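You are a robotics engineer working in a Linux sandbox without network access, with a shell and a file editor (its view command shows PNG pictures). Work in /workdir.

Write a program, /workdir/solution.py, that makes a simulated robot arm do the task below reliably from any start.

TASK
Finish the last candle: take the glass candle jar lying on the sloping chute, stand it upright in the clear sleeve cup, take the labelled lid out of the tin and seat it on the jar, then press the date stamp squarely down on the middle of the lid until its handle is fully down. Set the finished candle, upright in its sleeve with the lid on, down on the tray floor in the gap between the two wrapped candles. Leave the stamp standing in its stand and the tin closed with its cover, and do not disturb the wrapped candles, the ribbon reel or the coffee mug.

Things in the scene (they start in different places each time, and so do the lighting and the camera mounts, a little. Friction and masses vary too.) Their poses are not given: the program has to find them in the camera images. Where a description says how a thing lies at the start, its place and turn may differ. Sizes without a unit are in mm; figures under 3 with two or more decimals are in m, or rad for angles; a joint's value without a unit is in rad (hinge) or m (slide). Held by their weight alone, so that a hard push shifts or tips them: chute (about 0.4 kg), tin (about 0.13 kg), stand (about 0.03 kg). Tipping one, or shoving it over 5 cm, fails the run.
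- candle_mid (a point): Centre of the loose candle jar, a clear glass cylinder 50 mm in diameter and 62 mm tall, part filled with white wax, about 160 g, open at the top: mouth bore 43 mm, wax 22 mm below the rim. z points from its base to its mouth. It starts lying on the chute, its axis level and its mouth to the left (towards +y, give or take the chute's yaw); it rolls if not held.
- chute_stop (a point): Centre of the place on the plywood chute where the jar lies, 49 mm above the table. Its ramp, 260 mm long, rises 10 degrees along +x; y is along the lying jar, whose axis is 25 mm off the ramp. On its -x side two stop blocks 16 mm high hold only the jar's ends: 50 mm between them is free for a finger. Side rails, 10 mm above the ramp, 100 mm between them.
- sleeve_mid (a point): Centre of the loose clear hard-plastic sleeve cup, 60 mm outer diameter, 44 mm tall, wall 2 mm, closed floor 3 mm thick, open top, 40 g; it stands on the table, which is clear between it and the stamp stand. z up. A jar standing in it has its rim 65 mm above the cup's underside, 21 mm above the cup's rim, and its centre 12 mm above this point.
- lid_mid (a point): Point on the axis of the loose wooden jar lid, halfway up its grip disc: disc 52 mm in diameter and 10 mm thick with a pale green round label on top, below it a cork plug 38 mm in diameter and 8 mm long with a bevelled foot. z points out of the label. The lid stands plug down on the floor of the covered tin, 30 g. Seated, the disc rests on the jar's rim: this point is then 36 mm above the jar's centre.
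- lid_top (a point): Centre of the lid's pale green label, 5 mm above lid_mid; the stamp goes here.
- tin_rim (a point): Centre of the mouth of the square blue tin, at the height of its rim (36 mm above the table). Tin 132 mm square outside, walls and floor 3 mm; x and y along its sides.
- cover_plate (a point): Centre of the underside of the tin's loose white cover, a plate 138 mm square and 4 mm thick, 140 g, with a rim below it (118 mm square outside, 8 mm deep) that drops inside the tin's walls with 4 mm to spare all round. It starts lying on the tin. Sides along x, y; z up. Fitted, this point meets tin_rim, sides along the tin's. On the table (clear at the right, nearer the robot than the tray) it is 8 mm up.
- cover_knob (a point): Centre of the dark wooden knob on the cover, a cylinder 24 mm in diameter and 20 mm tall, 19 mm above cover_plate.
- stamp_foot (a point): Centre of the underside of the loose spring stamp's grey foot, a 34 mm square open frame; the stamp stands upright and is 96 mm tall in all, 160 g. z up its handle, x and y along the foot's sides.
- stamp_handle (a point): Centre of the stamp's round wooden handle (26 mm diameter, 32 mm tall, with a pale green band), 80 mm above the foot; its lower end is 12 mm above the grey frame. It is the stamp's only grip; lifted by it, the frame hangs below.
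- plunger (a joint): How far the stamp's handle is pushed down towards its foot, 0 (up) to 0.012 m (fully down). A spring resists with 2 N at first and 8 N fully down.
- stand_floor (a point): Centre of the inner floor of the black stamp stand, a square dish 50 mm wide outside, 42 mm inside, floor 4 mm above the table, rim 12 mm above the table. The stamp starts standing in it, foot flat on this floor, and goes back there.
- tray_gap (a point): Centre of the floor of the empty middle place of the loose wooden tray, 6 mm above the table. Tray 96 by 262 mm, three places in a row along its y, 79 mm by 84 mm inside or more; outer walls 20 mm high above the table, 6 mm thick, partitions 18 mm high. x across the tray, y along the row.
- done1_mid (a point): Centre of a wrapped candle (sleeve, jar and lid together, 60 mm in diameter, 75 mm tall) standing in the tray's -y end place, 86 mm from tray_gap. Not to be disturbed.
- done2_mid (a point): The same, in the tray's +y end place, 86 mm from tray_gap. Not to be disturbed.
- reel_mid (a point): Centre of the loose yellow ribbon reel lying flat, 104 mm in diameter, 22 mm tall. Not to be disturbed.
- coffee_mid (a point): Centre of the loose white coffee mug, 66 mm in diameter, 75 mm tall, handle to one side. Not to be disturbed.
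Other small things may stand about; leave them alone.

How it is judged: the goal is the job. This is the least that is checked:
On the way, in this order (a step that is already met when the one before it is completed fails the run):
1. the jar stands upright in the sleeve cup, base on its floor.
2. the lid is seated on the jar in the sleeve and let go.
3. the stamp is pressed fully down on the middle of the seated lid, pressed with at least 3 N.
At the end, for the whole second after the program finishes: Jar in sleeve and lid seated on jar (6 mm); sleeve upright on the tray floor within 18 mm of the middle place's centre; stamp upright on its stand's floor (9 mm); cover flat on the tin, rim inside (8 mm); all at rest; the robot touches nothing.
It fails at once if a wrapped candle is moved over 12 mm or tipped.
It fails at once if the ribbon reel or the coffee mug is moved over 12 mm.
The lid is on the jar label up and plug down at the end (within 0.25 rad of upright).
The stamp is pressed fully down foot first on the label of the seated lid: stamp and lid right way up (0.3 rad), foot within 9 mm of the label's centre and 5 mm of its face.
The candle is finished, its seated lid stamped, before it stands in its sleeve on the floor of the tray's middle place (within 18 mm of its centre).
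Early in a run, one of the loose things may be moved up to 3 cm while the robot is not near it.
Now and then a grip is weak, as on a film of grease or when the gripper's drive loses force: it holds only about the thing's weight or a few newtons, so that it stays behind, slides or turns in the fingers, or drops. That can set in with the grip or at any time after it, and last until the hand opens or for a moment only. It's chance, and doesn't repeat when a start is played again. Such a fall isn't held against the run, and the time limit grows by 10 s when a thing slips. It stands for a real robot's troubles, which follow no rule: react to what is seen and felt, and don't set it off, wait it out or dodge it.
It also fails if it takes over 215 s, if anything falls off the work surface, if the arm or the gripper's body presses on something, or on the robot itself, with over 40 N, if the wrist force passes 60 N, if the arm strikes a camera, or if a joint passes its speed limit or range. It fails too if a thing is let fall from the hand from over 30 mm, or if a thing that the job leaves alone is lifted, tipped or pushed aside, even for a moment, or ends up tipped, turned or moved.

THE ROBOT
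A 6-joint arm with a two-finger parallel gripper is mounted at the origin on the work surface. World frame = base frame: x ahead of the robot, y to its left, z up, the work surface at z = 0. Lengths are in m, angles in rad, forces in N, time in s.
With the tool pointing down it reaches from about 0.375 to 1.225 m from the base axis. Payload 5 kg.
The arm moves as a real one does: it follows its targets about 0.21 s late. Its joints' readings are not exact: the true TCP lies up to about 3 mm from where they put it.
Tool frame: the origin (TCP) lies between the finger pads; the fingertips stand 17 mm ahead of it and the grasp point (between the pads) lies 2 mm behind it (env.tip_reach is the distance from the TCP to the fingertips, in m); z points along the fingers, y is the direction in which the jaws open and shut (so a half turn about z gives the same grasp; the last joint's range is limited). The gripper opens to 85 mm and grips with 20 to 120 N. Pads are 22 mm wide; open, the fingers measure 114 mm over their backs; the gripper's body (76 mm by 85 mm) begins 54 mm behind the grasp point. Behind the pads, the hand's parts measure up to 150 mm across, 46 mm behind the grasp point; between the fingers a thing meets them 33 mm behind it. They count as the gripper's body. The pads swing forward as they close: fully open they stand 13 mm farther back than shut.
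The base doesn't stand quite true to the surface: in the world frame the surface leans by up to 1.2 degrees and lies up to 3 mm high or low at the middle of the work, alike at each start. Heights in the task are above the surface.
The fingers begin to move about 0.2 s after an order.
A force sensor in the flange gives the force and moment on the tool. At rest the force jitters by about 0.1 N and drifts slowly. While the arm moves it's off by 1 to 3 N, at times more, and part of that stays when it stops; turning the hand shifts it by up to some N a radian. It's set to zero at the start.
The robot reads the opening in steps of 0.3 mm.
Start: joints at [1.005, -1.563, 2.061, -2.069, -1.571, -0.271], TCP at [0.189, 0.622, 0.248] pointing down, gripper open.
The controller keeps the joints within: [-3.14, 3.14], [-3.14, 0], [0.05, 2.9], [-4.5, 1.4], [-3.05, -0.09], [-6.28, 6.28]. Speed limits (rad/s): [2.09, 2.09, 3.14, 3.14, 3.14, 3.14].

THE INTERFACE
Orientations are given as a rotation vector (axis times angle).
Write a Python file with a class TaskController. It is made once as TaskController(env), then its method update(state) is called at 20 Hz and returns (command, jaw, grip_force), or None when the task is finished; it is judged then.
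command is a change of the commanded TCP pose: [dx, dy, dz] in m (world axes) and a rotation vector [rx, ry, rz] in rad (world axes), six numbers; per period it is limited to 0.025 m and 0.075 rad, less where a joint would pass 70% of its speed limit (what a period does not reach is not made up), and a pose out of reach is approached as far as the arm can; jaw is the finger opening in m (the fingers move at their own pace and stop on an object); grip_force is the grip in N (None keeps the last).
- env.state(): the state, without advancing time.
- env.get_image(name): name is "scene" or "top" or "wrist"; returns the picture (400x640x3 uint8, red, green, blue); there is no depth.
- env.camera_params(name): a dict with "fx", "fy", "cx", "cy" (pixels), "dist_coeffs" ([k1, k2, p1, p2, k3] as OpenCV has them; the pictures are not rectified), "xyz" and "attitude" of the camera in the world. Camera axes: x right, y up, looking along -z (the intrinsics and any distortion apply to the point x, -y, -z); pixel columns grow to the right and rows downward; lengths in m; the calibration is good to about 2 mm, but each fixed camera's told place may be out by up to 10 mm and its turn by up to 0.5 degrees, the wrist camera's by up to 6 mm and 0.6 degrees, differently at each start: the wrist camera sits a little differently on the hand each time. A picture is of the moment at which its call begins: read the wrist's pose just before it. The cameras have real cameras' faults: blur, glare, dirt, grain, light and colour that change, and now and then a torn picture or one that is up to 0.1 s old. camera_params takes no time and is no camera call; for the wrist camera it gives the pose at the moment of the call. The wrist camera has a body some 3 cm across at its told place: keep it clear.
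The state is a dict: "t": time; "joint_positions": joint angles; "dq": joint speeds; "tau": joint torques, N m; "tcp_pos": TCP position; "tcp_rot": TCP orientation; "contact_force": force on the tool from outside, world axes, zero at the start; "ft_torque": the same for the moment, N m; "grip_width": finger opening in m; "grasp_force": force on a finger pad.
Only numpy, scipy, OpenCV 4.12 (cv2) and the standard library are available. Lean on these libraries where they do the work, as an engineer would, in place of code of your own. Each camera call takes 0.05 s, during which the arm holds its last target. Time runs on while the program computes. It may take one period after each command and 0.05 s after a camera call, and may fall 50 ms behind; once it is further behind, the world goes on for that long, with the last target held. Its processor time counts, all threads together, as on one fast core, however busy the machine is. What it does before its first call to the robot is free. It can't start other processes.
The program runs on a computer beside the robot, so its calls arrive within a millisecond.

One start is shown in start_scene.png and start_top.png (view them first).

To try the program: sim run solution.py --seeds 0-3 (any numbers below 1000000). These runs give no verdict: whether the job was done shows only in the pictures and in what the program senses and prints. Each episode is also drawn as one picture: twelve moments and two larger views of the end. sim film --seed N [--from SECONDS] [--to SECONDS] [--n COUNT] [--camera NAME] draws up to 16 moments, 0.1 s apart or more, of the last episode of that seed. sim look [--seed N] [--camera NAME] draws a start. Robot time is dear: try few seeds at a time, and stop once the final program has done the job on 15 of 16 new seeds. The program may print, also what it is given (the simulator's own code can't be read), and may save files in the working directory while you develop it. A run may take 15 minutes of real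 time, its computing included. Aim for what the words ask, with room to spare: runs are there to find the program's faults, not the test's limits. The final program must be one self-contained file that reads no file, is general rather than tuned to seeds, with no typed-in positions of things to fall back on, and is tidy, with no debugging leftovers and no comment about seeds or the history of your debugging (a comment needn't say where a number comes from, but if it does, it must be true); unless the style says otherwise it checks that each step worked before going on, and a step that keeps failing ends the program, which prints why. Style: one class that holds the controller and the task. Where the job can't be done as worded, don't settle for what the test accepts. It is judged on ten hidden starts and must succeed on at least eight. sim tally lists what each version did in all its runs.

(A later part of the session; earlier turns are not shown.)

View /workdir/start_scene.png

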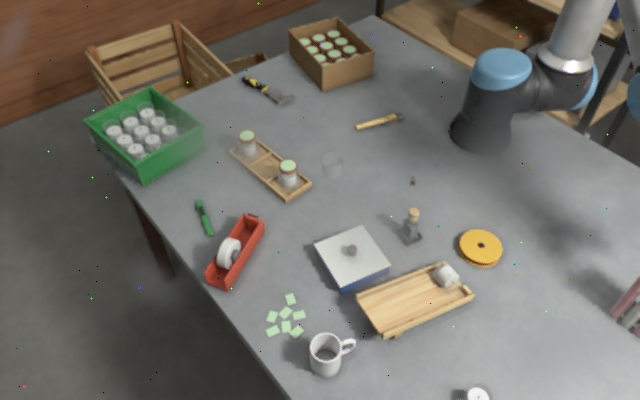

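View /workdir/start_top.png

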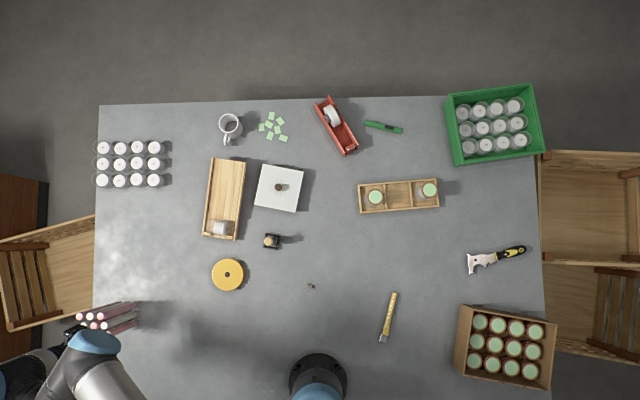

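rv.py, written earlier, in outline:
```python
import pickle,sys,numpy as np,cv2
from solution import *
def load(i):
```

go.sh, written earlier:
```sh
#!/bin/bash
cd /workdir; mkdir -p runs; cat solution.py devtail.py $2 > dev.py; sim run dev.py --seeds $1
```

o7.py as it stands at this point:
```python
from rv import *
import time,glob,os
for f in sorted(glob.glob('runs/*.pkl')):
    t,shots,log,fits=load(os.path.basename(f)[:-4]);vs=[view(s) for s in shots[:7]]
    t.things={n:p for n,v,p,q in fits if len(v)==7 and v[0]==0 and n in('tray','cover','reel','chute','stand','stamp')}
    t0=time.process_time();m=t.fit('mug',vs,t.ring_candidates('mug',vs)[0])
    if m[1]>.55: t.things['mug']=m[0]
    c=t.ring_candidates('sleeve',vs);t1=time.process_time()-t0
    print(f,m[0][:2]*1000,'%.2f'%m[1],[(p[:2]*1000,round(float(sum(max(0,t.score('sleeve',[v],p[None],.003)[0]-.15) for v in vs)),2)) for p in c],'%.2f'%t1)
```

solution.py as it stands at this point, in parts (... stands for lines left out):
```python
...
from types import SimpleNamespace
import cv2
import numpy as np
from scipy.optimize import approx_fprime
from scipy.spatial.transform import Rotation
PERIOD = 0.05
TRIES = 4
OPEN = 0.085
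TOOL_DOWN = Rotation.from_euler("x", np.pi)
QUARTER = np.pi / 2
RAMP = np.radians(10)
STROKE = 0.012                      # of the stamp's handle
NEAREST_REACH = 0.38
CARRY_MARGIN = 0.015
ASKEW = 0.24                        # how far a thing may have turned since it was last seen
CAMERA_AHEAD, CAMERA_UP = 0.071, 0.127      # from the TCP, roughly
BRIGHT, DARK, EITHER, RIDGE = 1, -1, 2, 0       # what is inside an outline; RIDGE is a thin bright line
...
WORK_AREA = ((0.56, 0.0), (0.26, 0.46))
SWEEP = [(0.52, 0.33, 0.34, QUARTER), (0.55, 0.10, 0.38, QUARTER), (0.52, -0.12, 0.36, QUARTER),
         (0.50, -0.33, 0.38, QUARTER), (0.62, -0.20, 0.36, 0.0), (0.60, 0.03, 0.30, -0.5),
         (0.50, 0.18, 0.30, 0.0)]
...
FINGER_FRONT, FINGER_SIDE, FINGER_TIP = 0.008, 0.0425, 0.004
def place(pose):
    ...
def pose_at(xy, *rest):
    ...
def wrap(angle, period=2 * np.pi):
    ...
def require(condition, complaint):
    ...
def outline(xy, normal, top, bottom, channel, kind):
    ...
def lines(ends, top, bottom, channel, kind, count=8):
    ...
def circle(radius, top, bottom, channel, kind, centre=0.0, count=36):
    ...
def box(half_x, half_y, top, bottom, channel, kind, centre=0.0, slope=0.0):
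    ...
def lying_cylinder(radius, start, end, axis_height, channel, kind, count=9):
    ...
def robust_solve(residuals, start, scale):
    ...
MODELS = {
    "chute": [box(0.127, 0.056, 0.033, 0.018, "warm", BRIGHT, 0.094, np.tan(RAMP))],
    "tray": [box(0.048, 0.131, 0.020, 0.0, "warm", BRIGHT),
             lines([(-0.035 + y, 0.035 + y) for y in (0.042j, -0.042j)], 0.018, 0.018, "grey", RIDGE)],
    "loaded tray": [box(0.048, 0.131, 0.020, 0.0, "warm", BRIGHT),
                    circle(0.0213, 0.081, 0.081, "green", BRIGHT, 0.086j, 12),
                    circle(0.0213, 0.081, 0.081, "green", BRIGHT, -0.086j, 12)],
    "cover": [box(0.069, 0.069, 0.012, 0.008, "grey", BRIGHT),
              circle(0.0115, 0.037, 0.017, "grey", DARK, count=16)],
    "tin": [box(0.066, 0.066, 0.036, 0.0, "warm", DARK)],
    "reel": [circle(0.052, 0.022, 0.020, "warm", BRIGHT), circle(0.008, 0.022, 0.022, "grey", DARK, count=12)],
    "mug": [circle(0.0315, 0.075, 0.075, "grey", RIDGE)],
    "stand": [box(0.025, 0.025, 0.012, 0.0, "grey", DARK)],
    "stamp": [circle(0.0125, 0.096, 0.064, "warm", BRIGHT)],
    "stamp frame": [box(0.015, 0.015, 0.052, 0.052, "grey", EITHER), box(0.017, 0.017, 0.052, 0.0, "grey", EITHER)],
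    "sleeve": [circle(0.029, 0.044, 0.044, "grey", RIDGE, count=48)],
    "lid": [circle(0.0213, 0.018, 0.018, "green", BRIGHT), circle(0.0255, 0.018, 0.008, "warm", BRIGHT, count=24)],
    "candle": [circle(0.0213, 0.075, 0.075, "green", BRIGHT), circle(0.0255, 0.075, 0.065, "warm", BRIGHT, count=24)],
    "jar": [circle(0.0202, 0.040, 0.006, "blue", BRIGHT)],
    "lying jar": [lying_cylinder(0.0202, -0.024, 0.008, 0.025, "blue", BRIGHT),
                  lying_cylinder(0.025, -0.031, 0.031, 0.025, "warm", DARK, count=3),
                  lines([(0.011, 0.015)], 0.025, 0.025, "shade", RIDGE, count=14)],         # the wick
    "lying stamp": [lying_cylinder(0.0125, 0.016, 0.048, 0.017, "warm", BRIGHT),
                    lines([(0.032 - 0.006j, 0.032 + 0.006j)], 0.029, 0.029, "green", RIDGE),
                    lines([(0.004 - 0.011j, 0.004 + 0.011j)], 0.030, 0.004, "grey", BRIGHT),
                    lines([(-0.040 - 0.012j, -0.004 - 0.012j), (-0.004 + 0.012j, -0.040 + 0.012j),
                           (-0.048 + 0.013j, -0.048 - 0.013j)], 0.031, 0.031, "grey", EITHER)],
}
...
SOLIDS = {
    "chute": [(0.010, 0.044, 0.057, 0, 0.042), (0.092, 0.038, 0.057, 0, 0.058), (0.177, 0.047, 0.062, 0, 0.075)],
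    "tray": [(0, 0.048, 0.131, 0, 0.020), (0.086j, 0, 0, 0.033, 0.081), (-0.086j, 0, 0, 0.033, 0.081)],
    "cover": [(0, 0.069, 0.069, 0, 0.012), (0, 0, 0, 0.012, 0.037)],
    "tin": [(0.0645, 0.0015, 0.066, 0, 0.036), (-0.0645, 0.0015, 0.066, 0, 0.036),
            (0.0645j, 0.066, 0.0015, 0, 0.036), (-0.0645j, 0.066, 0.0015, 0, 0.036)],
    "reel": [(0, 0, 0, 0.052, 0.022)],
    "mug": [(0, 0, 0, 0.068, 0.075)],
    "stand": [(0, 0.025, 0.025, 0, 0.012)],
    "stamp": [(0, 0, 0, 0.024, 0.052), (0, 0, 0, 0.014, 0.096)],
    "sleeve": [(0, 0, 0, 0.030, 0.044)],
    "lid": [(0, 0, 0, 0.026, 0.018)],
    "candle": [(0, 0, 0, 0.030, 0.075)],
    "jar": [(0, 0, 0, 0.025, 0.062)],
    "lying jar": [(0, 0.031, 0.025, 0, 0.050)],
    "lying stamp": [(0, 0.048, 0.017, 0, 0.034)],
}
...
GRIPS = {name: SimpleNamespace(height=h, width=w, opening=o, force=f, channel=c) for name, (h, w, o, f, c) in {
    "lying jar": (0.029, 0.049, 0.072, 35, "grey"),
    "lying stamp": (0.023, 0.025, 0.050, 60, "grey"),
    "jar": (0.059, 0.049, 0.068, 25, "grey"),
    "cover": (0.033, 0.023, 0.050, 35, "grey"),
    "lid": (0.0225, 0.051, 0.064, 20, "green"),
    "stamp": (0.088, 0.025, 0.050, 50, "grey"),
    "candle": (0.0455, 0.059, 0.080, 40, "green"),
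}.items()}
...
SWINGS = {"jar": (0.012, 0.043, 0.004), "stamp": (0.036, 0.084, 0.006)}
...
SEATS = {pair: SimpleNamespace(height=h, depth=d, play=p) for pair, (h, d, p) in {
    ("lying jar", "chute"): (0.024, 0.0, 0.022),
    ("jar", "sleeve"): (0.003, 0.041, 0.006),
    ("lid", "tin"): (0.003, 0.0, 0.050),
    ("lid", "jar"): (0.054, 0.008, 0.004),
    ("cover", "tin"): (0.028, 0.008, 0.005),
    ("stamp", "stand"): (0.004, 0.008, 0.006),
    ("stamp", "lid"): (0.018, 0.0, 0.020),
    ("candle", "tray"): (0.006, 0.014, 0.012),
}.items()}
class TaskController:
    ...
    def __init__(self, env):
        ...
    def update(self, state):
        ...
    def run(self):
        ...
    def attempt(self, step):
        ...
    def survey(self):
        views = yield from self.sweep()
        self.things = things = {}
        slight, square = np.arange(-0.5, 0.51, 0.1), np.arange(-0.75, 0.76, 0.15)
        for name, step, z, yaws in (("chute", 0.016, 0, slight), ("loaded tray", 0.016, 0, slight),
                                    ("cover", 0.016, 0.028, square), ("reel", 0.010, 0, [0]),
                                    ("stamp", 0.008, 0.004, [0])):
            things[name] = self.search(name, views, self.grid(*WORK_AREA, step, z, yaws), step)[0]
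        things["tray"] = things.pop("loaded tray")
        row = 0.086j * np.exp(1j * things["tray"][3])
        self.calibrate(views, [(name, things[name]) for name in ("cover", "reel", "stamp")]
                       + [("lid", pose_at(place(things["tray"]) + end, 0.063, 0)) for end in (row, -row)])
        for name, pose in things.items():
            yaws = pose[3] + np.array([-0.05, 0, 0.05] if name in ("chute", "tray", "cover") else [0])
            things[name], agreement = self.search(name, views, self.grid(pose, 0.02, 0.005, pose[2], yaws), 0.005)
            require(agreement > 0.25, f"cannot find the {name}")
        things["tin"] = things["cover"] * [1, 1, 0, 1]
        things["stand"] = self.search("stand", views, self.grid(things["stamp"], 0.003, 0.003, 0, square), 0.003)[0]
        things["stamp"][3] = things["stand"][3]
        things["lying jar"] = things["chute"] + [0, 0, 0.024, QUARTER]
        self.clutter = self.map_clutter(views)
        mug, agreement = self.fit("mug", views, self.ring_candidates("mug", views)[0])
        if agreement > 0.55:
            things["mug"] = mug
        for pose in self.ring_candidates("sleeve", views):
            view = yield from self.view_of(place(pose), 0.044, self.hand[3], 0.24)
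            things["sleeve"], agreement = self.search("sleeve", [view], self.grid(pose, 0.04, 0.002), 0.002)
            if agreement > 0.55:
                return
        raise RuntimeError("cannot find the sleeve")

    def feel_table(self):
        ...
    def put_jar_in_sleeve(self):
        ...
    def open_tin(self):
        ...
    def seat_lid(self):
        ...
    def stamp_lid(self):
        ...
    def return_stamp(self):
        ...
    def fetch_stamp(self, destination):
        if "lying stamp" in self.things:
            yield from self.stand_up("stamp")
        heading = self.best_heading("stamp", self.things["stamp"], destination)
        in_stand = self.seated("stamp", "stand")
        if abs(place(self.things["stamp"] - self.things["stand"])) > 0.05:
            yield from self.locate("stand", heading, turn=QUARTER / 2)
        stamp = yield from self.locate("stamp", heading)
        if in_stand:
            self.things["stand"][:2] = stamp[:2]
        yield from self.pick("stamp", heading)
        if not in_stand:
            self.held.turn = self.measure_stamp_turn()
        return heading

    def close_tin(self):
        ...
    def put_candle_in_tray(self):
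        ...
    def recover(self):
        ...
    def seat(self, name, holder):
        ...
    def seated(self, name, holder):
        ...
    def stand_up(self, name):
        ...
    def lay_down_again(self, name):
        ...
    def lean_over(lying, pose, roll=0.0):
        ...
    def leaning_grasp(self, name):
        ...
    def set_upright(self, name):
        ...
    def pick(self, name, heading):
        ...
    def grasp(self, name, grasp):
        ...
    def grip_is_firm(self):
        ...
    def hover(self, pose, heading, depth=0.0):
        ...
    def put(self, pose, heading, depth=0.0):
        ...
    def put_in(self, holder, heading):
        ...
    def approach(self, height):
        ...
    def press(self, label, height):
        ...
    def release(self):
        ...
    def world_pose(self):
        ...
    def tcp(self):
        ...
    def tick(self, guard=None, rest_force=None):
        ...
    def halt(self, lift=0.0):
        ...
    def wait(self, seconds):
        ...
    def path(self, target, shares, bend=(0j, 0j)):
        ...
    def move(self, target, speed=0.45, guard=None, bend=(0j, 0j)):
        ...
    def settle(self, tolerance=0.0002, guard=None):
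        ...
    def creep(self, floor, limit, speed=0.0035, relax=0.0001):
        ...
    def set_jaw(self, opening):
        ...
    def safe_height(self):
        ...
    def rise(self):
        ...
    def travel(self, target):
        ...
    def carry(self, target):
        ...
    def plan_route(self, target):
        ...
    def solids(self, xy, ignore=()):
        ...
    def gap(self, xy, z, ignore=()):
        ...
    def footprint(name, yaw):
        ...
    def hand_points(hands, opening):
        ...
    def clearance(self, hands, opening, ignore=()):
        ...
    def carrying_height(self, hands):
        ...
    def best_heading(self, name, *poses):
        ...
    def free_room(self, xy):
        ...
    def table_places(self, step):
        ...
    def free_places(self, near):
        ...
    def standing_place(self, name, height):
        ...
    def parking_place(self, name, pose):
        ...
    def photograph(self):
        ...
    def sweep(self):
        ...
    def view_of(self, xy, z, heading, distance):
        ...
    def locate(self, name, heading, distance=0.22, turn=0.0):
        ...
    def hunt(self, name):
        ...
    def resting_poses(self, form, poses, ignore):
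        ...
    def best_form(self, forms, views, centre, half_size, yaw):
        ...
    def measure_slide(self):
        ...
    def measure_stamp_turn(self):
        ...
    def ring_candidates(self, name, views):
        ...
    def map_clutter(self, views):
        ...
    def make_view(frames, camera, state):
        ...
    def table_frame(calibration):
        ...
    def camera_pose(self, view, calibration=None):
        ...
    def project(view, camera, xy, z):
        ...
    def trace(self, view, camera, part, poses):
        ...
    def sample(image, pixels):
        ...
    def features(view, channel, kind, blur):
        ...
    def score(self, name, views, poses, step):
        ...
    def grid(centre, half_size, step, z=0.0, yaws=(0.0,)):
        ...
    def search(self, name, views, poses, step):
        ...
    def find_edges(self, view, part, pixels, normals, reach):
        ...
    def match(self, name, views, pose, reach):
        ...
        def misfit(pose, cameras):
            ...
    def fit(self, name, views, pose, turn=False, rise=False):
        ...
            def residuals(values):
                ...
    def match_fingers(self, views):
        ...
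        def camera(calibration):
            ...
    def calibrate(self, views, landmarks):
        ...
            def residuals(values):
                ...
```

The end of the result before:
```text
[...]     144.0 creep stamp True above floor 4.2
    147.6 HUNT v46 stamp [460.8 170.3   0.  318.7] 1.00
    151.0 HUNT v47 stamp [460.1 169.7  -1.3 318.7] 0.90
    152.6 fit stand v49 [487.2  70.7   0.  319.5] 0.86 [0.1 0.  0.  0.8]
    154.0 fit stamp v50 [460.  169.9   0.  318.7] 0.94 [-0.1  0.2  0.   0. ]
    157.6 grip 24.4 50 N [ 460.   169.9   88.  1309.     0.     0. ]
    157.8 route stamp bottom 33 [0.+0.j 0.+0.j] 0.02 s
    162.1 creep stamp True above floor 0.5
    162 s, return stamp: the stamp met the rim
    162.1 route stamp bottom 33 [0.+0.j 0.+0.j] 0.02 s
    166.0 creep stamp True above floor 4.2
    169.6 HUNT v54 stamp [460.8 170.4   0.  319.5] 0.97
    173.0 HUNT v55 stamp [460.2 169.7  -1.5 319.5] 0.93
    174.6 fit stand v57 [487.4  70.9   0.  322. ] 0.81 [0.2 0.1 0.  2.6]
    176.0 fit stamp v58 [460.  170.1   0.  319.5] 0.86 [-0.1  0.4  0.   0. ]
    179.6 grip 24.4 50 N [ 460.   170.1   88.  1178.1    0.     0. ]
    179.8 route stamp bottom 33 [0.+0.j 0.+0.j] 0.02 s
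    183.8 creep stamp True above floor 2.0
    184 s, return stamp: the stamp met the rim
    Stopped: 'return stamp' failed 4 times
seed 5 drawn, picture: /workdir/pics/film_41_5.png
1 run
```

```bash
cd /workdir && python3 rv.py 430235 '[34,35,36,41,43,44,51,52,60]'; python3 rv.py 430235 log 116 118.6 2 | cut -c1-170;  python3 rv.py 430235 log 138.5 140.4 2 | cut -c1-170
```

View /workdir/m.png

```text
116.04 [ 487.4   70.4  115.  1322.2    0.     0. ] [-0.2  0.   0.4] [-0.3  0.1 -1.2] [ 1.9  8.5 -1.2] w 24.4 f 49.5 stamp
116.14 [ 487.4   70.4  115.  1322.2    0.     0. ] [-0.2  0.   0.1] [-0.3 -0.  -1.1] [ 1.7  9.7 -1.1] w 24.4 f 49.5 stamp
116.39 [ 487.4   70.4  115.  1322.2    0.     0. ] [-0.1  0.  -0. ] [-0.3  0.1 -0.9] [ 0.5  7.9 -1.2] w 24.4 f 49.5 stamp
116.49 [ 487.4   70.4  113.5 1322.2    0.     0. ] [-0.1  0.   1.4] [-0.4 -0.3 -1. ] [-0.1  8.7  1. ] w 24.4 f 49.5 stamp
116.59 [ 487.4   70.4  110.  1322.2    0.     0. ] [-0.1  0.   4.7] [-0.  -0.4 -0.9] [-2.   5.1  1.2] w 24.4 f 49.5 stamp
116.69 [ 487.4   70.4  106.1 1322.2    0.     0. ] [-0.1  0.   7.4] [-0.1 -0.1 -0.9] [-0.2  8.  -0.4] w 24.4 f 49.5 stamp
116.79 [ 487.4   70.4  103.4 1322.2    0.     0. ] [-0.1  0.   7.5] [ 0.   0.  -1.1] [0.9 5.5 0.7] w 24.4 f 49.5 stamp
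116.89 [ 487.4   70.4  103.  1322.2    0.     0. ] [-0.1  0.   4.8] [-0.4 -0.4 -1.1] [0.7 7.8 1.8] w 24.4 f 49.5 stamp
116.99 [ 487.4   70.4  103.  1322.2    0.     0. ] [-0.2  0.   2.1] [-0.6 -0.6 -1.2] [-2.1  8.9  0.4] w 24.4 f 49.5 stamp
117.09 [ 487.4   70.4  103.  1322.2    0.     0. ] [-0.2  0.   0.8] [-0.6 -0.3 -1.2] [ 0.1  9.6 -0. ] w 24.4 f 49.5 stamp
117.19 [ 487.4   70.4  103.  1322.2    0.     0. ] [-0.2  0.   0.2] [-0.7 -0.4 -1.3] [-1.1  9.1  1.7] w 24.4 f 49.5 stamp
117.29 [ 487.4   70.4  102.8 1322.2    0.     0. ] [-0.2  0.   0.3] [-0.7 -0.3 -1.1] [ 1.5 12.2  0.5] w 24.4 f 49.5 stamp
117.39 [ 487.4   70.4  102.3 1322.2    0.     0. ] [-0.1  0.   0.7] [-0.8 -0.4 -1.1] [-0.3 10.6  0.2] w 24.4 f 49.5 stamp
117.49 [ 487.4   70.4  101.8 1322.2    0.     0. ] [-0.1  0.   1. ] [-0.6 -0.6 -1.3] [-1.2 11.3  1.1] w 24.4 f 49.5 stamp
117.59 [ 487.4   70.4  101.2 1322.2    0.     0. ] [-0.1  0.   1.1] [-0.7 -0.5 -1.2] [-1.   9.5 -0.1] w 24.4 f 49.5 stamp
117.69 [ 487.4   70.4  100.8 1322.2    0.     0. ] [-0.1  0.   1.1] [-0.6 -0.2 -1.3] [-0.4 10.   0.6] w 24.4 f 49.5 stamp
117.79 [ 487.4   70.4  100.2 1322.2    0.     0. ] [-0.1  0.   1.1] [-0.3 -0.2 -1.1] [0.7 7.3 0.7] w 24.4 f 49.5 stamp
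117.89 [ 487.4   70.4   99.8 1322.2    0.     0. ] [-0.1  0.   1.1] [-0.3 -0.5 -1.1] [-2.7  7.   0.8] w 24.4 f 49.5 stamp
117.99 [ 487.4   70.4   99.2 1322.2    0.     0. ] [-0.1  0.   1.1] [ 0.2 -0.3 -1.6] [1.3 4.6 1.2] w 24.4 f 49.5 stamp
118.09 [ 487.4   70.4   98.8 1322.2    0.     0. ] [-0.1  0.   1.1] [-0.2 -0.5 -0.4] [ 6.7 13.7  0.6] w 24.4 f 49.6 stamp
118.19 [ 487.4   70.4   98.2 1322.2    0.     0. ] [-0.   0.   1.2] [-0.2 -0.3  1.6] [ 7.5 22.7  2. ] w 24.4 f 49.8 stamp
118.29 [ 487.4   70.4   97.8 1322.2    0.     0. ] [0.  0.  1.3] [-0.6 -0.3  1.5] [ 8.  27.7  2.7] w 24.4 f 49.9 stamp
118.39 [ 487.4   70.4  100.3 1322.2    0.     0. ] [ 0.   0.  -1.8] [-0.3 -0.1  1.9] [10.7 29.1  1.1] w 24.4 f 49.9 stamp
118.49 [ 487.4   70.4  109.8 1322.2    0.     0. ] [ -0.    0.  -11.6] [-0. -0.  1.] [7.5 8.1 3.6] w 24.4 f 49.8 stamp
118.59 [ 487.4   70.4  119.3 1322.2    0.     0. ] [ -0.1   0.  -18.7] [-0.3 -0.7 -3.1] [0.2 3.6 2. ] w 24.4 f 49.5 stamp
138.54 [ 487.1   70.7  113.5 1357.7    0.     0. ] [-0.1  0.   1.4] [-0.1 -0.1 -1.4] [ 1.2  7.4 -0. ] w 24.4 f 49.5 stamp
138.64 [ 487.1   70.7  110.  1357.7    0.     0. ] [-0.1  0.   4.7] [-0.7  0.  -1.4] [ 1.7  8.3 -1.8] w 24.4 f 49.5 stamp
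138.74 [ 487.1   70.7  106.1 1357.7    0.     0. ] [-0.1  0.   7.4] [-0.2 -0.3 -1.3] [0.8 7.8 0.6] w 24.4 f 49.5 stamp
138.84 [ 487.1   70.7  103.4 1357.7    0.     0. ] [-0.1  0.   7.5] [-0.4 -0.3 -1.6] [ 1.2  7.3 -0.3] w 24.4 f 49.5 stamp
138.94 [ 487.1   70.7  103.  1357.7    0.     0. ] [-0.1  0.   4.8] [-0.2  0.3 -1.6] [ 2.2  4.  -1.6] w 24.4 f 49.5 stamp
139.04 [ 487.1   70.7  103.  1357.7    0.     0. ] [-0.2  0.   2.1] [-0.1  0.  -1.7] [ 1.9  4.7 -1.7] w 24.4 f 49.5 stamp
139.14 [ 487.1   70.7  103.  1357.7    0.     0. ] [-0.2  0.   0.8] [-0.2 -0.1 -1.6] [0.5 5.5 1. ] w 24.4 f 49.5 stamp
139.24 [ 487.1   70.7  103.  1357.7    0.     0. ] [-0.2  0.   0.2] [-0.3 -0.  -1.5] [ 0.7  6.  -2.3] w 24.4 f 49.5 stamp
139.34 [ 487.1   70.7  102.8 1357.7    0.     0. ] [-0.1  0.   0.3] [-0.  -0.1 -1.4] [ 3.2  4.8 -0. ] w 24.4 f 49.5 stamp
139.44 [ 487.1   70.7  102.3 1357.7    0.     0. ] [-0.1  0.   0.7] [-0.2 -0.  -1.5] [2.7 5.7 0.6] w 24.4 f 49.5 stamp
139.54 [ 487.1   70.7  101.8 1357.7    0.     0. ] [-0.1  0.   1. ] [-0.3 -0.3 -1.4] [0.5 6.8 0.8] w 24.4 f 49.5 stamp
139.64 [ 487.1   70.7  101.2 1357.7    0.     0. ] [-0.1  0.   1.1] [-0.3 -0.1 -1.5] [ 0.2  5.  -0.4] w 24.4 f 49.5 stamp
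139.74 [ 487.1   70.7  100.8 1357.7    0.     0. ] [-0.1  0.   1.1] [-0.4 -0.3 -1.4] [ 0.2  7.4 -0.6] w 24.4 f 49.5 stamp
139.84 [ 487.1   70.7  100.2 1357.7    0.     0. ] [-0.1  0.   1.1] [-0.3 -0.5 -1.2] [-0.3  7.4  0.2] w 24.4 f 49.5 stamp
139.94 [ 487.1   70.7   99.8 1357.7    0.     0. ] [-0.1  0.   1.1] [-0.7 -0.4 -1.1] [-1.2 10.4  0.8] w 24.4 f 49.5 stamp
140.04 [ 487.1   70.7   99.2 1357.7    0.     0. ] [-0.1  0.   1.1] [-0.6 -0.6  0. ] [ 0.5 10.6  2.1] w 24.4 f 49.6 stamp
140.14 [ 487.1   70.7  101.6 1357.7    0.     0. ] [-0.1  0.  -1.7] [-1.3 -0.2  1.8] [11.6 43.6  0.1] w 24.4 f 49.9 stamp
140.24 [ 487.1   70.7  110.5 1357.7    0.     0. ] [ -0.1   0.  -10.8] [ 0.  -0.6 -2.1] [-1.1 -0.7 -1. ] w 24.4 f 49.5 stamp
140.34 [ 487.1   70.7  119.4 1357.7    0.     0. ] [ -0.2   0.1 -17.6] [-0.2  0.1 -2.4] [ 2.4  3.2 -0.1] w 24.4 f 49.5 stamp
```

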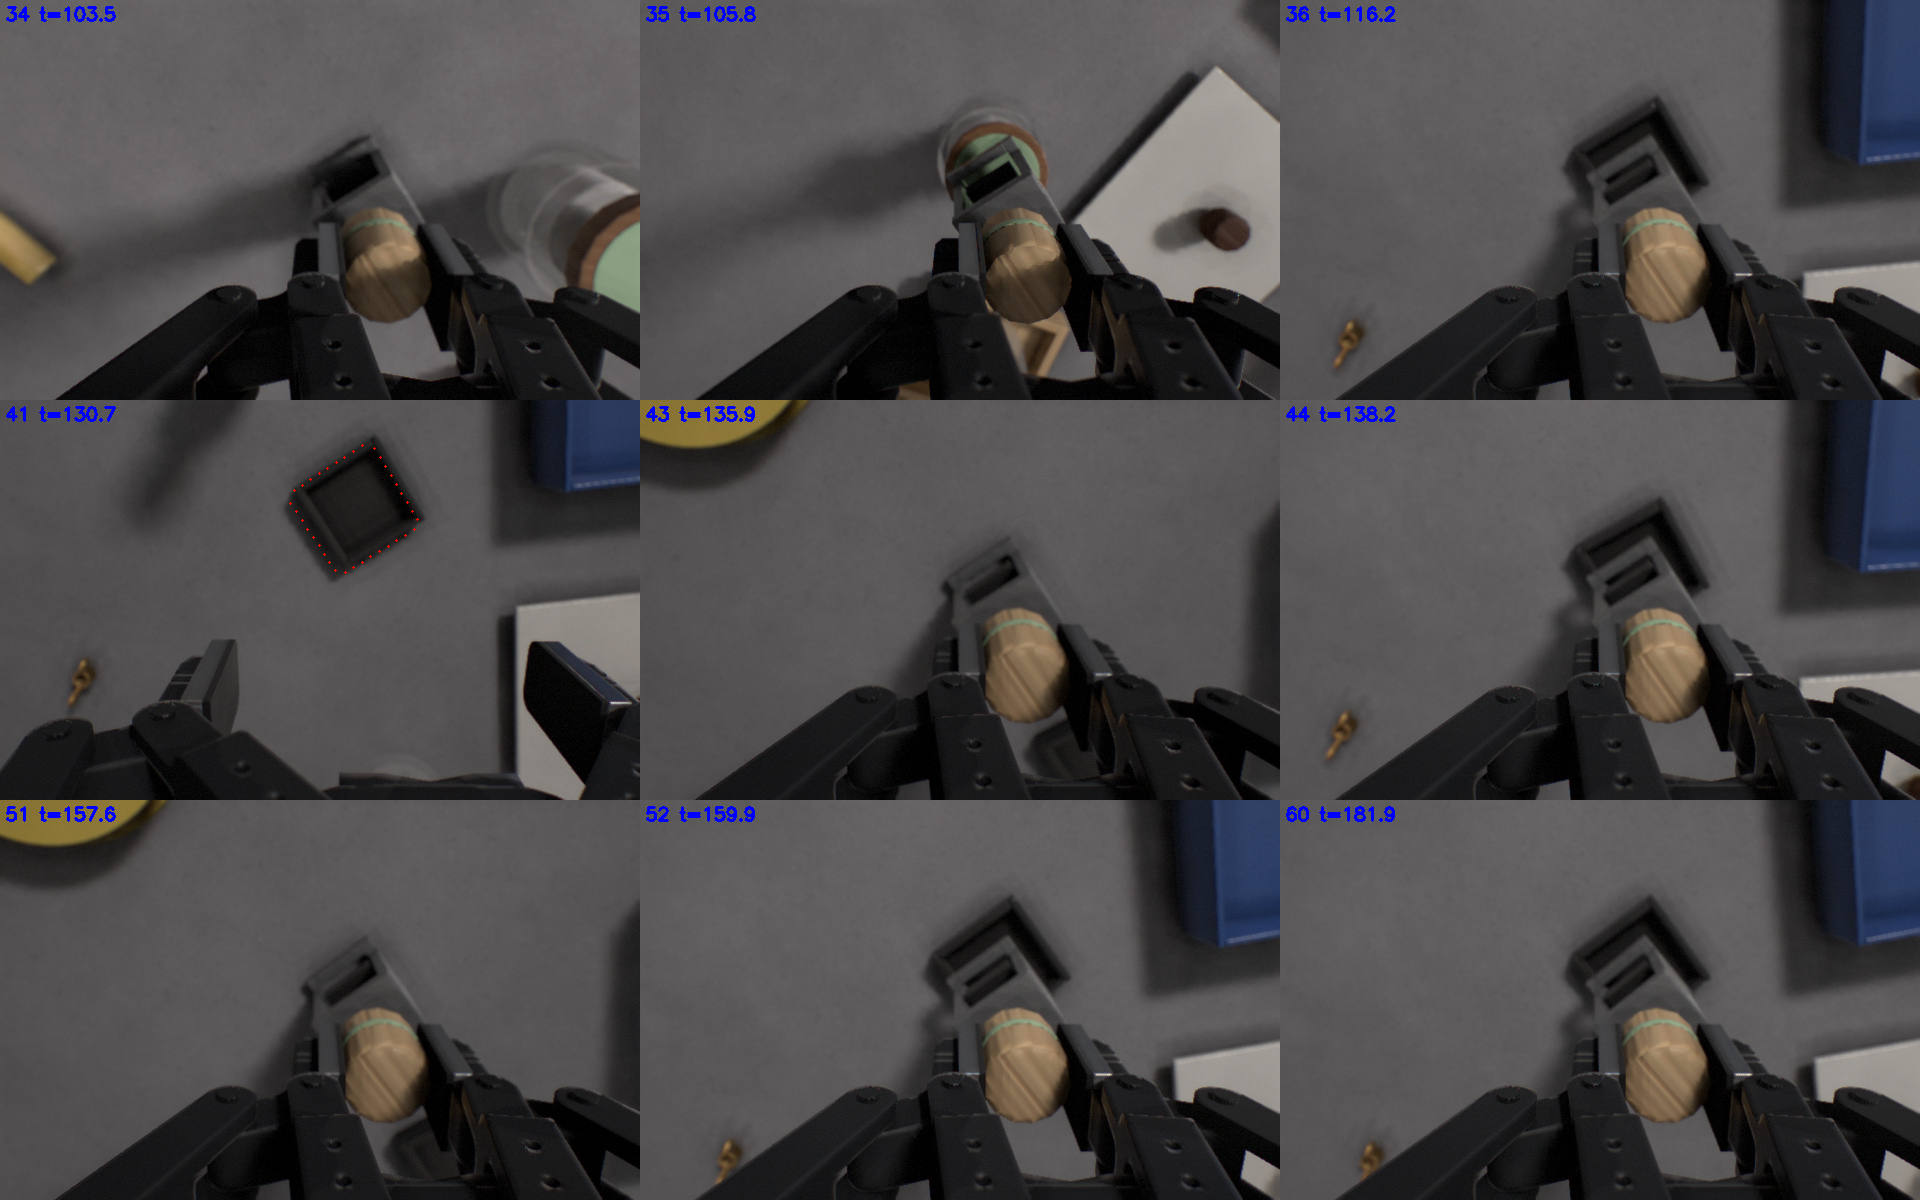

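```bash
cd /workdir && cat > standtest.py <<'E'
import glob,os
from rv import *
M={'old':MODELS['stand'],
'rim':[box(.025,.025,.012,0,'grey',DARK),box(.021,.021,.012,.012,'grey',EITHER)],
'rim2':[box(.025,.025,.012,0,'grey',DARK),box(.021,.021,.012,.012,'grey',DARK)],
'ridge':[box(.023,.023,.012,.012,'grey',RIDGE)],
'in':[box(.021,.021,.012,.012,'grey',DARK)],
}
MODELS.update(M)
ims=[]
for f in sorted(glob.glob('runs/*.pkl'),key=os.path.getmtime):
    i=os.path.basename(f)[:-4]
    try: t,shots,log,fits=load(i)
    except Exception as e: continue
    st=[(v[0],p) for n,v,p,q in fits if n=='stamp' and len(v)==1]
    if not st or i=='d6': continue
    p0=st[0][1]*[1,1,0,1]
    ts=np.array([l[0]['t'] for l in log])
    ks=[st[0][0]]
    if i in('430235','455568','d5'):
      for k,s in enumerate(shots):
        v=view(s)
        if k>st[0][0]+2 and s[2]['grip_width']>.08:
            u=t.project(v,t.camera_pose(v),place(p0),0.006)
            if 60<u.real<580 and 50<u.imag<190 and len(ks)<7: ks.append(k)
    for k in ks:
        v=view(shots[k]);out=''
        for m in M:
            p,q=t.search(m,[v],t.grid(p0,.012,.002,0,p0[3]+np.arange(-.78,.79,.06)),.002)
            out+=' | %s %5.1f %5.1f %5.2f q%.2f'%(m,*(p-p0)[:2]*1000,wrap(p[3]-p0[3],QUARTER),q)
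        print(i,k,out)
        u=t.project(v,t.camera_pose(v),place(p0),0.006)
        c=cv2.getRectSubPix(np.ascontiguousarray(shots[k][0][...,::-1]),(170,170),(u.real,u.imag)).astype(float)
        c=cv2.resize(np.clip(c*150/np.median(c),0,255).astype(np.uint8),None,fx=2,fy=2,interpolation=cv2.INTER_CUBIC)
        for part in M['rim']:
            for w in t.trace(v,t.camera_pose(v),part,p0)[0][0]:
                w=(w-u)*2+169.5+169.5j;cv2.circle(c,(int(round(w.real)),int(round(w.imag))),1,(0,0,255),-1)
        cv2.putText(c,'%s %d'%(i,k),(5,20),0,.6,(255,0,0),2);ims.append(c)
while len(ims)%6: ims.append(0*ims[0])
cv2.imwrite('m.png',np.vstack([np.hstack(ims[i:i+6]) for i in range(0,len(ims),6)]))
E
python3 standtest.py
```

View /workdir/m.png

```text
440752 23  | old   0.4  -2.0  0.38 q0.81 | rim   0.6  -2.1  0.38 q0.64 | rim2   0.5  -1.7  0.38 q0.62 | ridge -12.0   8.0  0.35 q0.64 | in   2.2   1.3  0.37 q0.58
432918 23  | old  -0.4 -11.6  0.02 q0.64 | rim   0.1  -4.1 -0.06 q0.42 | rim2  -3.7  -0.0  0.08 q0.26 | ridge   7.4  12.2  0.02 q0.64 | in  -8.5   8.5  0.03 q0.50
418095 25  | old  -6.9  -3.0 -0.02 q0.67 | rim   2.5  -1.1 -0.04 q0.60 | rim2  -6.5   1.3  0.00 q0.49 | ridge   9.3   8.6  0.01 q0.64 | in -12.6  -7.1 -0.04 q0.58
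d5 29  | old  -1.8  -5.2 -0.08 q0.28 | rim  -1.5  -1.7 -0.07 q0.53 | rim2   5.6   0.7 -0.09 q0.54 | ridge   7.5  11.4 -0.11 q0.64 | in   8.3  -8.6  0.10 q0.42
d5 34  | old   1.1  -0.3 -0.14 q0.67 | rim  -3.0  -0.6 -0.17 q0.54 | rim2   6.0   2.8 -0.15 q0.54 | ridge -12.5  11.4 -0.09 q0.67 | in   5.0   6.2 -0.14 q0.94
d5 39  | old  -2.8  -0.8 -0.15 q0.89 | rim  -2.8   0.1 -0.15 q0.71 | rim2   3.4   2.4 -0.15 q0.78 | ridge   5.6  -5.4 -0.15 q0.61 | in   5.3   6.4 -0.14 q0.00
d5 40  | old  -2.9  -1.1 -0.15 q0.81 | rim  -3.1  -0.7 -0.16 q0.62 | rim2   3.0   3.2 -0.15 q0.79 | ridge   5.9  -5.0 -0.14 q0.58 | in   2.7   5.4 -0.14 q0.94
d5 41  | old  -1.5   6.1 -0.16 q0.61 | rim  -1.5   5.6 -0.15 q0.62 | rim2   3.6   2.6 -0.16 q0.62 | ridge   7.4  -8.7 -0.05 q0.56 | in   3.1   4.6 -0.18 q0.94
d5 43  | old  -1.6   0.9 -0.15 q0.53 | rim  -0.4  -1.8 -0.15 q0.61 | rim2   6.3   4.1 -0.14 q0.72 | ridge   5.3  -5.5 -0.13 q0.69 | in   2.4   3.8 -0.14 q0.69
d5 44  | old  -2.7  -0.5 -0.15 q0.56 | rim  -3.6  -1.1 -0.15 q0.46 | rim2   2.6   3.5 -0.17 q0.72 | ridge   0.3  12.0 -0.14 q0.64 | in   4.0   6.1 -0.15 q0.78
455568 47  | old  -1.1  -0.7 -0.07 q0.31 | rim  -4.1   1.2 -0.02 q0.85 | rim2   0.1   0.6 -0.05 q0.47 | ridge  -9.6   4.6 -0.03 q0.58 | in  -2.2  -0.5  0.02 q0.22
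455568 57  | old  -1.0  -1.9 -0.05 q0.50 | rim  -3.7   1.1 -0.01 q0.64 | rim2   0.3   0.6 -0.04 q0.43 | ridge -11.1   4.1  0.11 q0.56 | in  -9.5   3.5  0.11 q0.56
455568 63  | old   4.2  -2.8 -0.00 q0.69 | rim   2.2  -3.1  0.01 q0.44 | rim2   1.9  -1.1 -0.03 q0.46 | ridge   0.3   0.5 -0.02 q0.53 | in  -0.0   0.0 -0.03 q0.72
452043 23  | old   0.3  -1.1 -0.02 q0.89 | rim   0.1  -1.1 -0.02 q0.68 | rim2   0.1  -0.8 -0.02 q0.67 | ridge  -3.0  -7.8 -0.02 q0.67 | in  -3.8   3.2 -0.01 q0.58
432992 23  | old  -1.0  -3.4 -0.08 q0.33 | rim   4.2  -3.5 -0.07 q0.46 | rim2  -4.4   1.3  0.04 q0.36 | ridge  -9.2   8.9  0.01 q0.58 | in  -8.4   1.7 -0.00 q0.44
457150 33  | old  -1.0  -1.0 -0.00 q0.58 | rim  -1.1  -3.7 -0.01 q0.57 | rim2  -4.8   1.7  0.00 q0.35 | ridge   6.9   9.9  0.00 q0.75 | in  -6.2   8.7  0.00 q0.67
414057 28  | old  -2.1  -1.7 -0.09 q0.50 | rim   0.9  -3.6 -0.01 q0.42 | rim2  -8.7  -1.8  0.20 q0.32 | ridge -11.9   5.3  0.03 q0.64 | in  -7.6  -1.0  0.00 q0.58
437726 23  | old   1.4  -0.9 -0.00 q0.81 | rim   2.2  -3.7  0.01 q0.56 | rim2   1.4  -0.8 -0.01 q0.72 | ridge   7.2  10.8 -0.01 q0.75 | in  -9.2   0.1 -0.01 q0.58
424810 29  | old  -3.4   3.7 -0.11 q0.72 | rim  -3.9   3.2 -0.12 q0.62 | rim2   1.8   0.6 -0.12 q0.54 | ridge  -9.9   6.4 -0.11 q0.72 | in  -7.6  -1.7 -0.14 q0.67
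450743 31  | old   1.1  -5.5 -0.04 q0.42 | rim   5.2  -2.7 -0.09 q0.57 | rim2  -5.6  -0.4  0.25 q0.40 | ridge   8.5  10.1 -0.06 q0.61 | in   0.1   6.3 -0.01 q0.53
454284 37  | old   1.6   0.2  0.00 q0.67 | rim   4.0   3.0 -0.12 q0.56 | rim2   1.5   0.4  0.00 q0.75 | ridge  10.1   8.9 -0.02 q0.61 | in   1.3   4.6  0.00 q0.64
430235 24  | old   0.0  -2.7 -0.00 q0.58 | rim   5.8  -2.9  0.01 q0.74 | rim2  -5.2   0.3  0.29 q0.42 | ridge   9.5  12.8 -0.02 q0.67 | in  -3.4 -10.5 -0.01 q0.56
430235 32  | old  -2.0  -3.5 -0.01 q0.81 | rim   5.5   1.4 -0.02 q0.83 | rim2   5.7   1.5 -0.02 q0.74 | ridge   3.0   1.2 -0.00 q0.56 | in   1.8   0.4 -0.01 q1.00
430235 41  | old  -2.5  -3.2 -0.00 q0.86 | rim   6.0   0.7 -0.01 q0.68 | rim2   5.7   0.6 -0.01 q0.56 | ridge   9.5   1.9 -0.01 q0.72 | in   3.4  -0.1 -0.01 q0.92
430235 49  | old  -2.4  -3.1 -0.00 q0.83 | rim  -0.5  -1.7  0.01 q0.64 | rim2   5.5   0.9 -0.01 q0.60 | ridge   9.6   1.9 -0.01 q0.78 | in   3.3  -0.2 -0.02 q0.86
430235 57  | old   0.3  -2.2 -0.01 q0.67 | rim  -0.0  -1.6 -0.01 q0.61 | rim2   1.8  -0.4  0.01 q0.65 | ridge   2.5  -0.3 -0.01 q0.58 | in   3.5  -0.1 -0.00 q0.92
```

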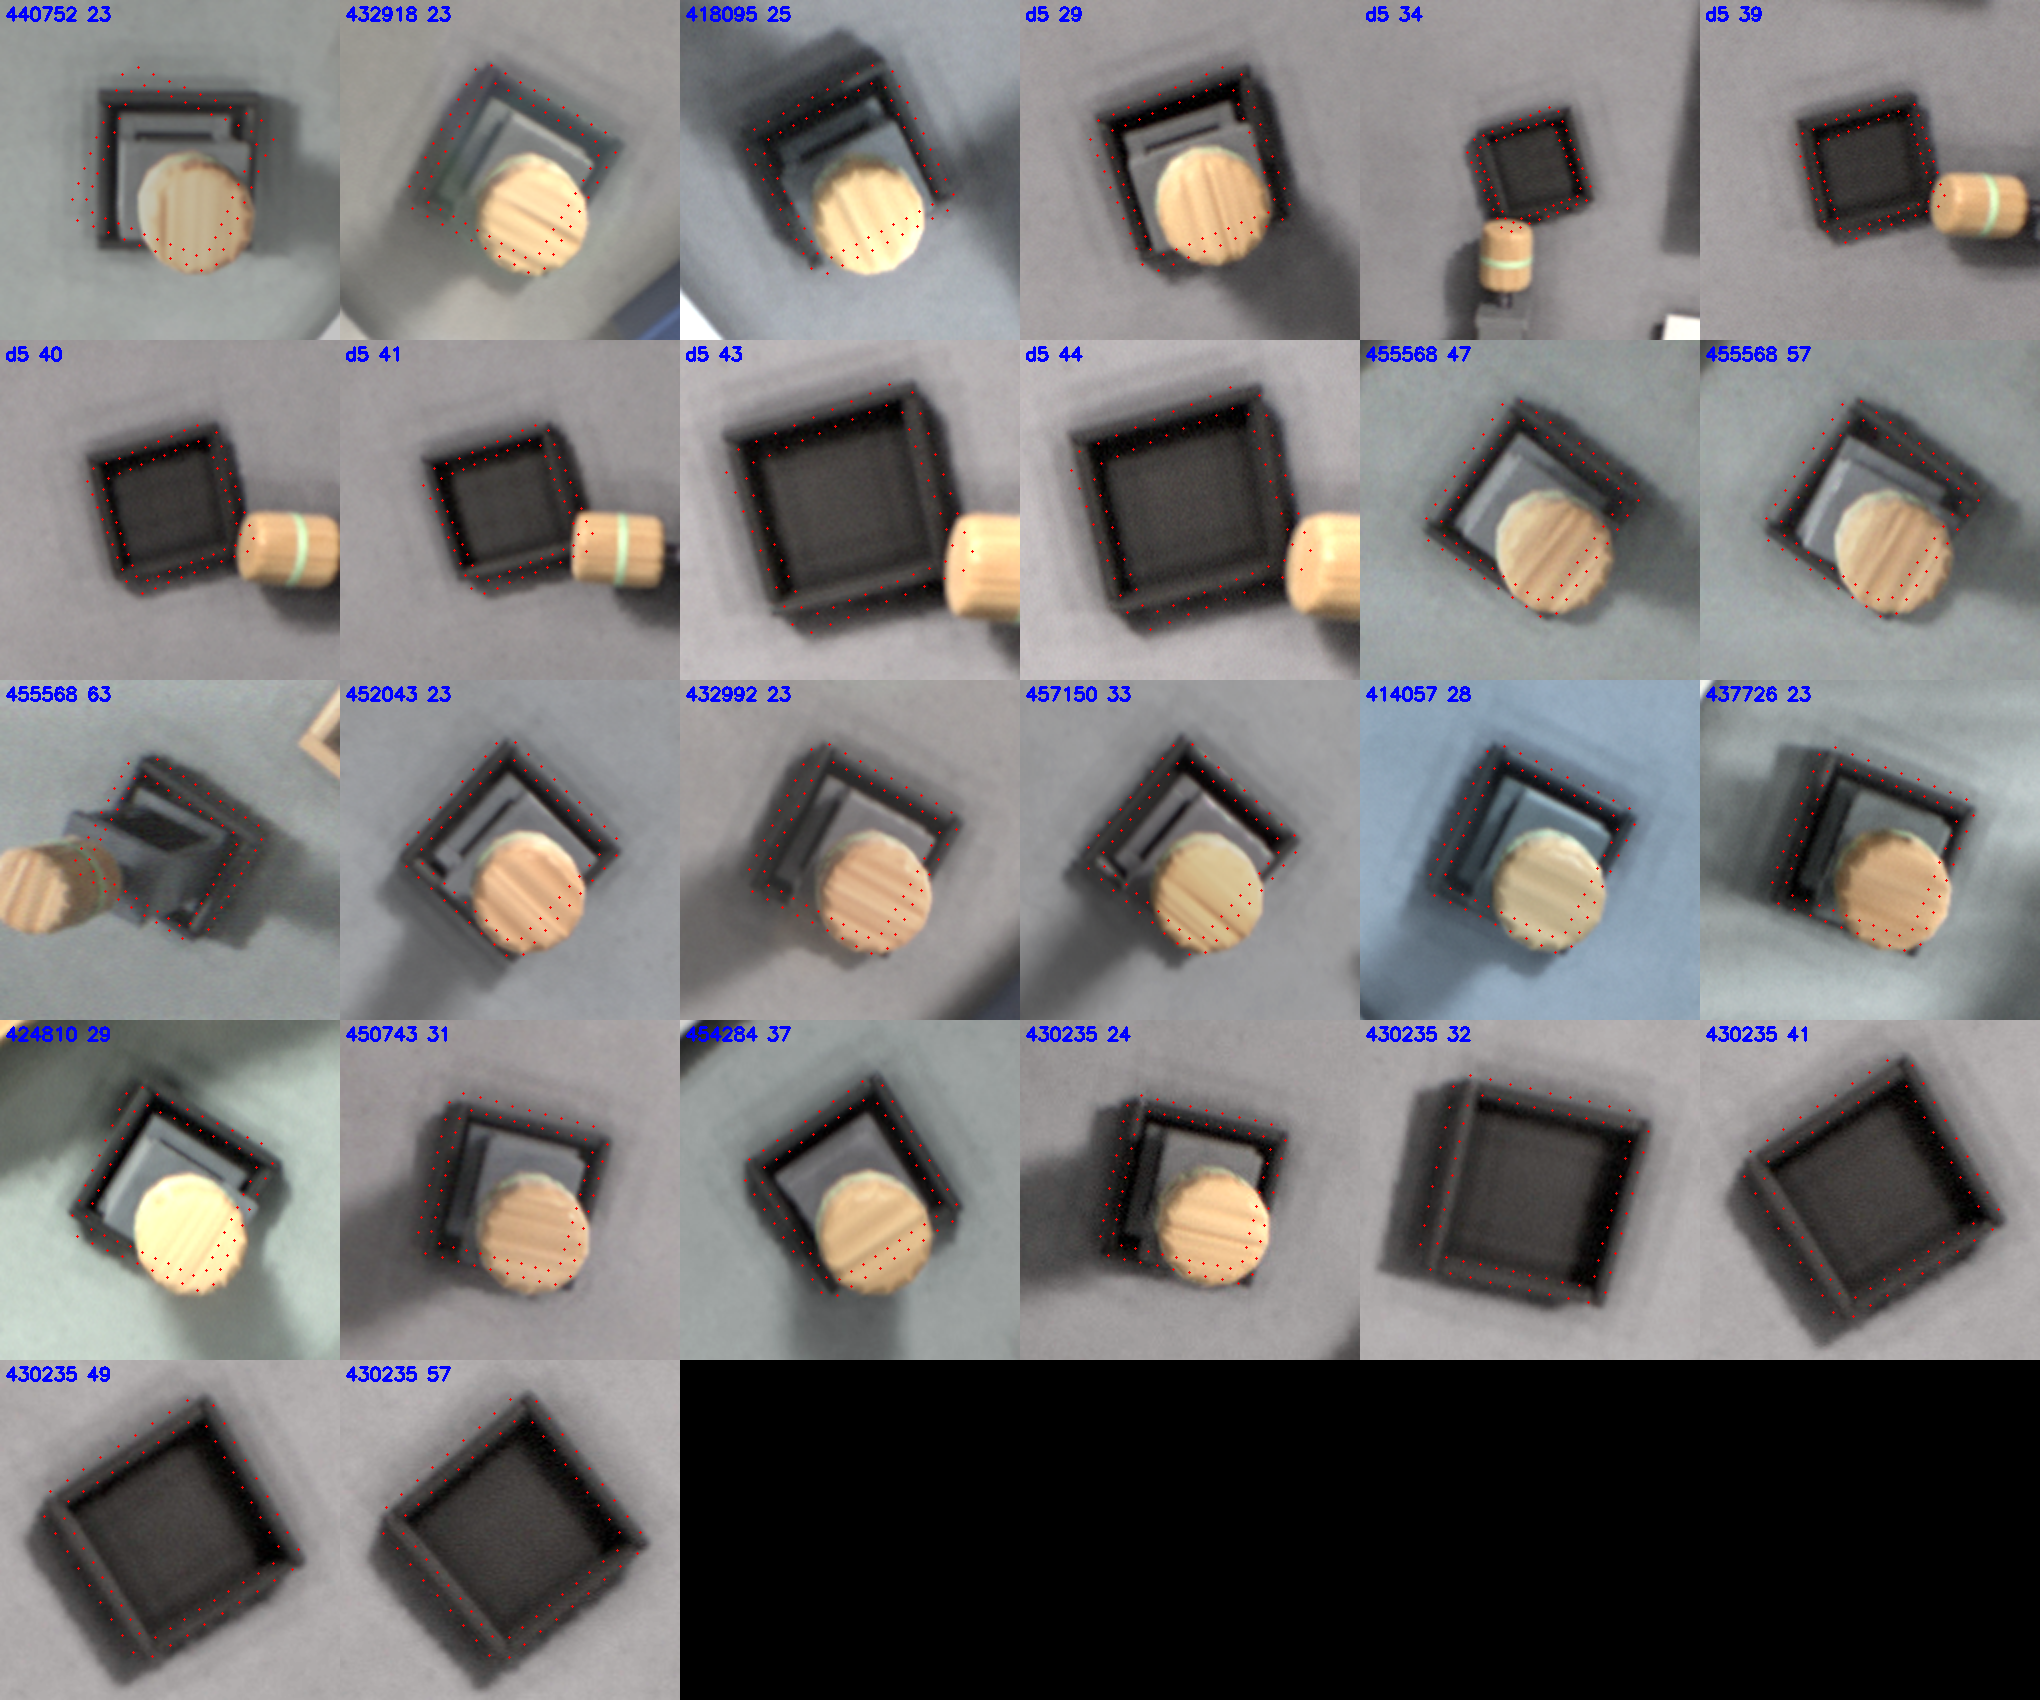

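```bash
cd /workdir && python3 - <<'E'
s=open('solution.py').read()
a='''            yield from self.locate("stand", heading, turn=QUARTER / 2)
'''
b='''            middle = self.things["stand"][:2]
            stand = yield from self.locate("stand", heading, turn=QUARTER / 2)
            if np.linalg.norm(stand[:2] - middle) < 0.007:
                stand[:2] = middle      # the stamp marked it better than the stand's shadowed outline does
'''
assert a in s
open('solution.py','w').write(s.replace(a,b))
E
./go.sh 5 t_drop.py 2>&1 | tail -32
```

```text
    121.3 creep stamp True above floor 3.7
    124.9 HUNT v37 stamp [460.7 171.    0.  312.2] 1.00
    128.2 HUNT v38 stamp [460.1 170.3  -1.3 312.2] 0.90
    129.8 fit stand v40 [489.7  71.5   0.  313.9] 0.89 [4.6 2.2 0.  1.8]
    131.2 fit stamp v41 [460.  170.6   0.  312.2] 0.94 [-0.1  0.3  0.   0. ]
    134.8 grip 24.4 50 N [ 460.   170.6   88.  1309.     0.     0. ]
    135.0 route stamp bottom 33 [0.+0.j 0.+0.j] 0.02 s
    139.1 creep stamp True above floor 1.5
    139 s, return stamp: the stamp met the rim
    139.1 route stamp bottom 33 [0.+0.j 0.+0.j] 0.01 s
    143.1 creep stamp True above floor 4.2
    146.7 HUNT v45 stamp [460.8 170.4   0.  313.9] 1.00
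    150.0 HUNT v46 stamp [460.2 169.7  -1.3 313.9] 0.92
    151.6 fit stand v48 [489.7  71.5   0.  315.2] 0.89 [4.6 2.2 0.  1.2]
    153.1 fit stamp v49 [460.1 170.    0.  313.9] 0.94 [-0.1  0.3  0.   0. ]
    156.6 grip 24.4 50 N [ 460.1  170.    88.  1309.     0.     0. ]
    156.8 route stamp bottom 33 [0.+0.j 0.+0.j] 0.02 s
    160.8 creep stamp True above floor 2.0
    161 s, return stamp: the stamp met the rim
    160.8 route stamp bottom 33 [0.+0.j 0.+0.j] 0.01 s
    164.8 creep stamp True above floor 4.2
    168.3 HUNT v53 stamp [460.8 170.3   0.  315.2] 1.00
    171.6 HUNT v54 stamp [460.1 169.7  -1.4 315.2] 0.92
    173.2 fit stand v56 [489.6  71.4   0.  313.1] 0.83 [ 4.5  2.1  0.  -2.1]
    174.7 fit stamp v57 [460.  169.9   0.  315.2] 0.94 [-0.   0.3  0.   0. ]
    178.2 grip 24.4 50 N [ 460.   169.9   88.  1309.     0.     0. ]
    178.4 route stamp bottom 33 [0.+0.j 0.+0.j] 0.01 s
    182.4 creep stamp True above floor 2.0
    182 s, return stamp: the stamp met the rim
    Stopped: 'return stamp' failed 4 times
seed 5 drawn, picture: /workdir/pics/film_42_5.png
1 run
```

```bash
cd /workdir && python3 - <<'E'
s=open('solution.py').read()
a='''        things["stand"] = self.search("stand", views, self.grid(things["stamp"], 0.003, 0.003, 0, square), 0.003)[0]
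        things["stamp"][3] = things["stand"][3]
'''
b='''        stand = self.search("stand", views, self.grid(things["stamp"], 0.003, 0.003, 0, square), 0.003)[0]
        things["stamp"][3] = stand[3]
        things["stand"] = things["stamp"] * [1, 1, 0, 1]
'''
assert a in s
open('solution.py','w').write(s.replace(a,b))
E
./go.sh 5 t_drop.py 2>&1 | tail -32
```

```text
    82.7 DROP ('stamp', 1, 1.3) [483.6   7.9 177.9]
    83 s, stamp lid: the stamp slipped out of the fingers
    86.0 HUNT v25 stamp [ 570.7 -180.5    0.   320.1] 0.58
    89.3 HUNT v26 lying stamp [ 585.3 -133.2   -3.5 -108.2] 0.34
    103.4 HUNT v28 lying stamp [544.8  16.3   2.4 807.8] 0.82
    108.8 HUNT v35 lying stamp [ 589.3   62.3    1.4 3933.4] 0.87
    110.5 fit lid v37 [ 471.1 -114.3   57.  -137.9] 1.00 [-0.6 -1.2  0.   0. ]
    112.2 fit lying stamp v38 [ 588.8   61.9    0.  3931.7] 0.57 [-0.5 -0.4  0.  -1.7]
    116.0 grip 23.8 61 N [566.3  39.2  23.  790.1   0.    0. ]
    116.2 route lying stamp bottom 90 [0.+0.j 0.+0.j] 0.11 s
    121.6 SLIDE lying stamp 0.0
    123.0 creep lying stamp True above floor 5.0
    125.0 fit lying stamp v41 [ 360.2 -209.7    0.  1572.3] 0.61 [0.2 0.3 0.  1.5]
    125 s, stamp lid: there is no room to stand the stamp up
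    127.2 fit lid v42 [ 471.8 -112.7   57.  -137.9] 1.00 [0.7 1.5 0.  0. ]
    128.8 fit lying stamp v43 [ 360.5 -209.6    0.  1577.2] 0.55 [0.3 0.1 0.  4.9]
    136.3 grip 24.1 61 N [ 360.3 -177.6   23.  1577.2    0.     0. ]
    136.5 route lying stamp bottom 15 [0.+0.j 0.+0.j] 0.03 s
    140.2 creep lying stamp True above floor 4.0
    142.7 fit lying stamp v46 [ 410.5 -361.6    0.  1567.7] 0.58 [ 0.5 -1.6  0.  -3.1]
    147.3 grip 24.1 61 N [ 410.6 -325.6   23.  1567.7    0.   785.4]
    147.5 route lying stamp bottom 15 [ 0.+0.j -7.-0.j] 0.02 s
    162.2 creep lying stamp False above floor 0.0
    163 s, stamp lid: the stamp moved in the fingers
    166.2 HUNT v48 stamp [ 490.1 -199.5    0.  1451.3] 0.61
    169.4 HUNT v49 lying stamp [ 528.6 -154.8   19.3 1430.7] 0.26
    183.4 HUNT v51 stamp [ 740.2 -132.3    0.2 1451.3] 0.61
    191.3 HUNT v58 lying stamp [ 787.5  -97.9    5.4 3484.1] 0.32
    191 s, stamp lid: cannot find the stamp
    Stopped: 'stamp lid' failed 4 times
seed 5 drawn, picture: /workdir/pics/film_43_5.png
1 run
```

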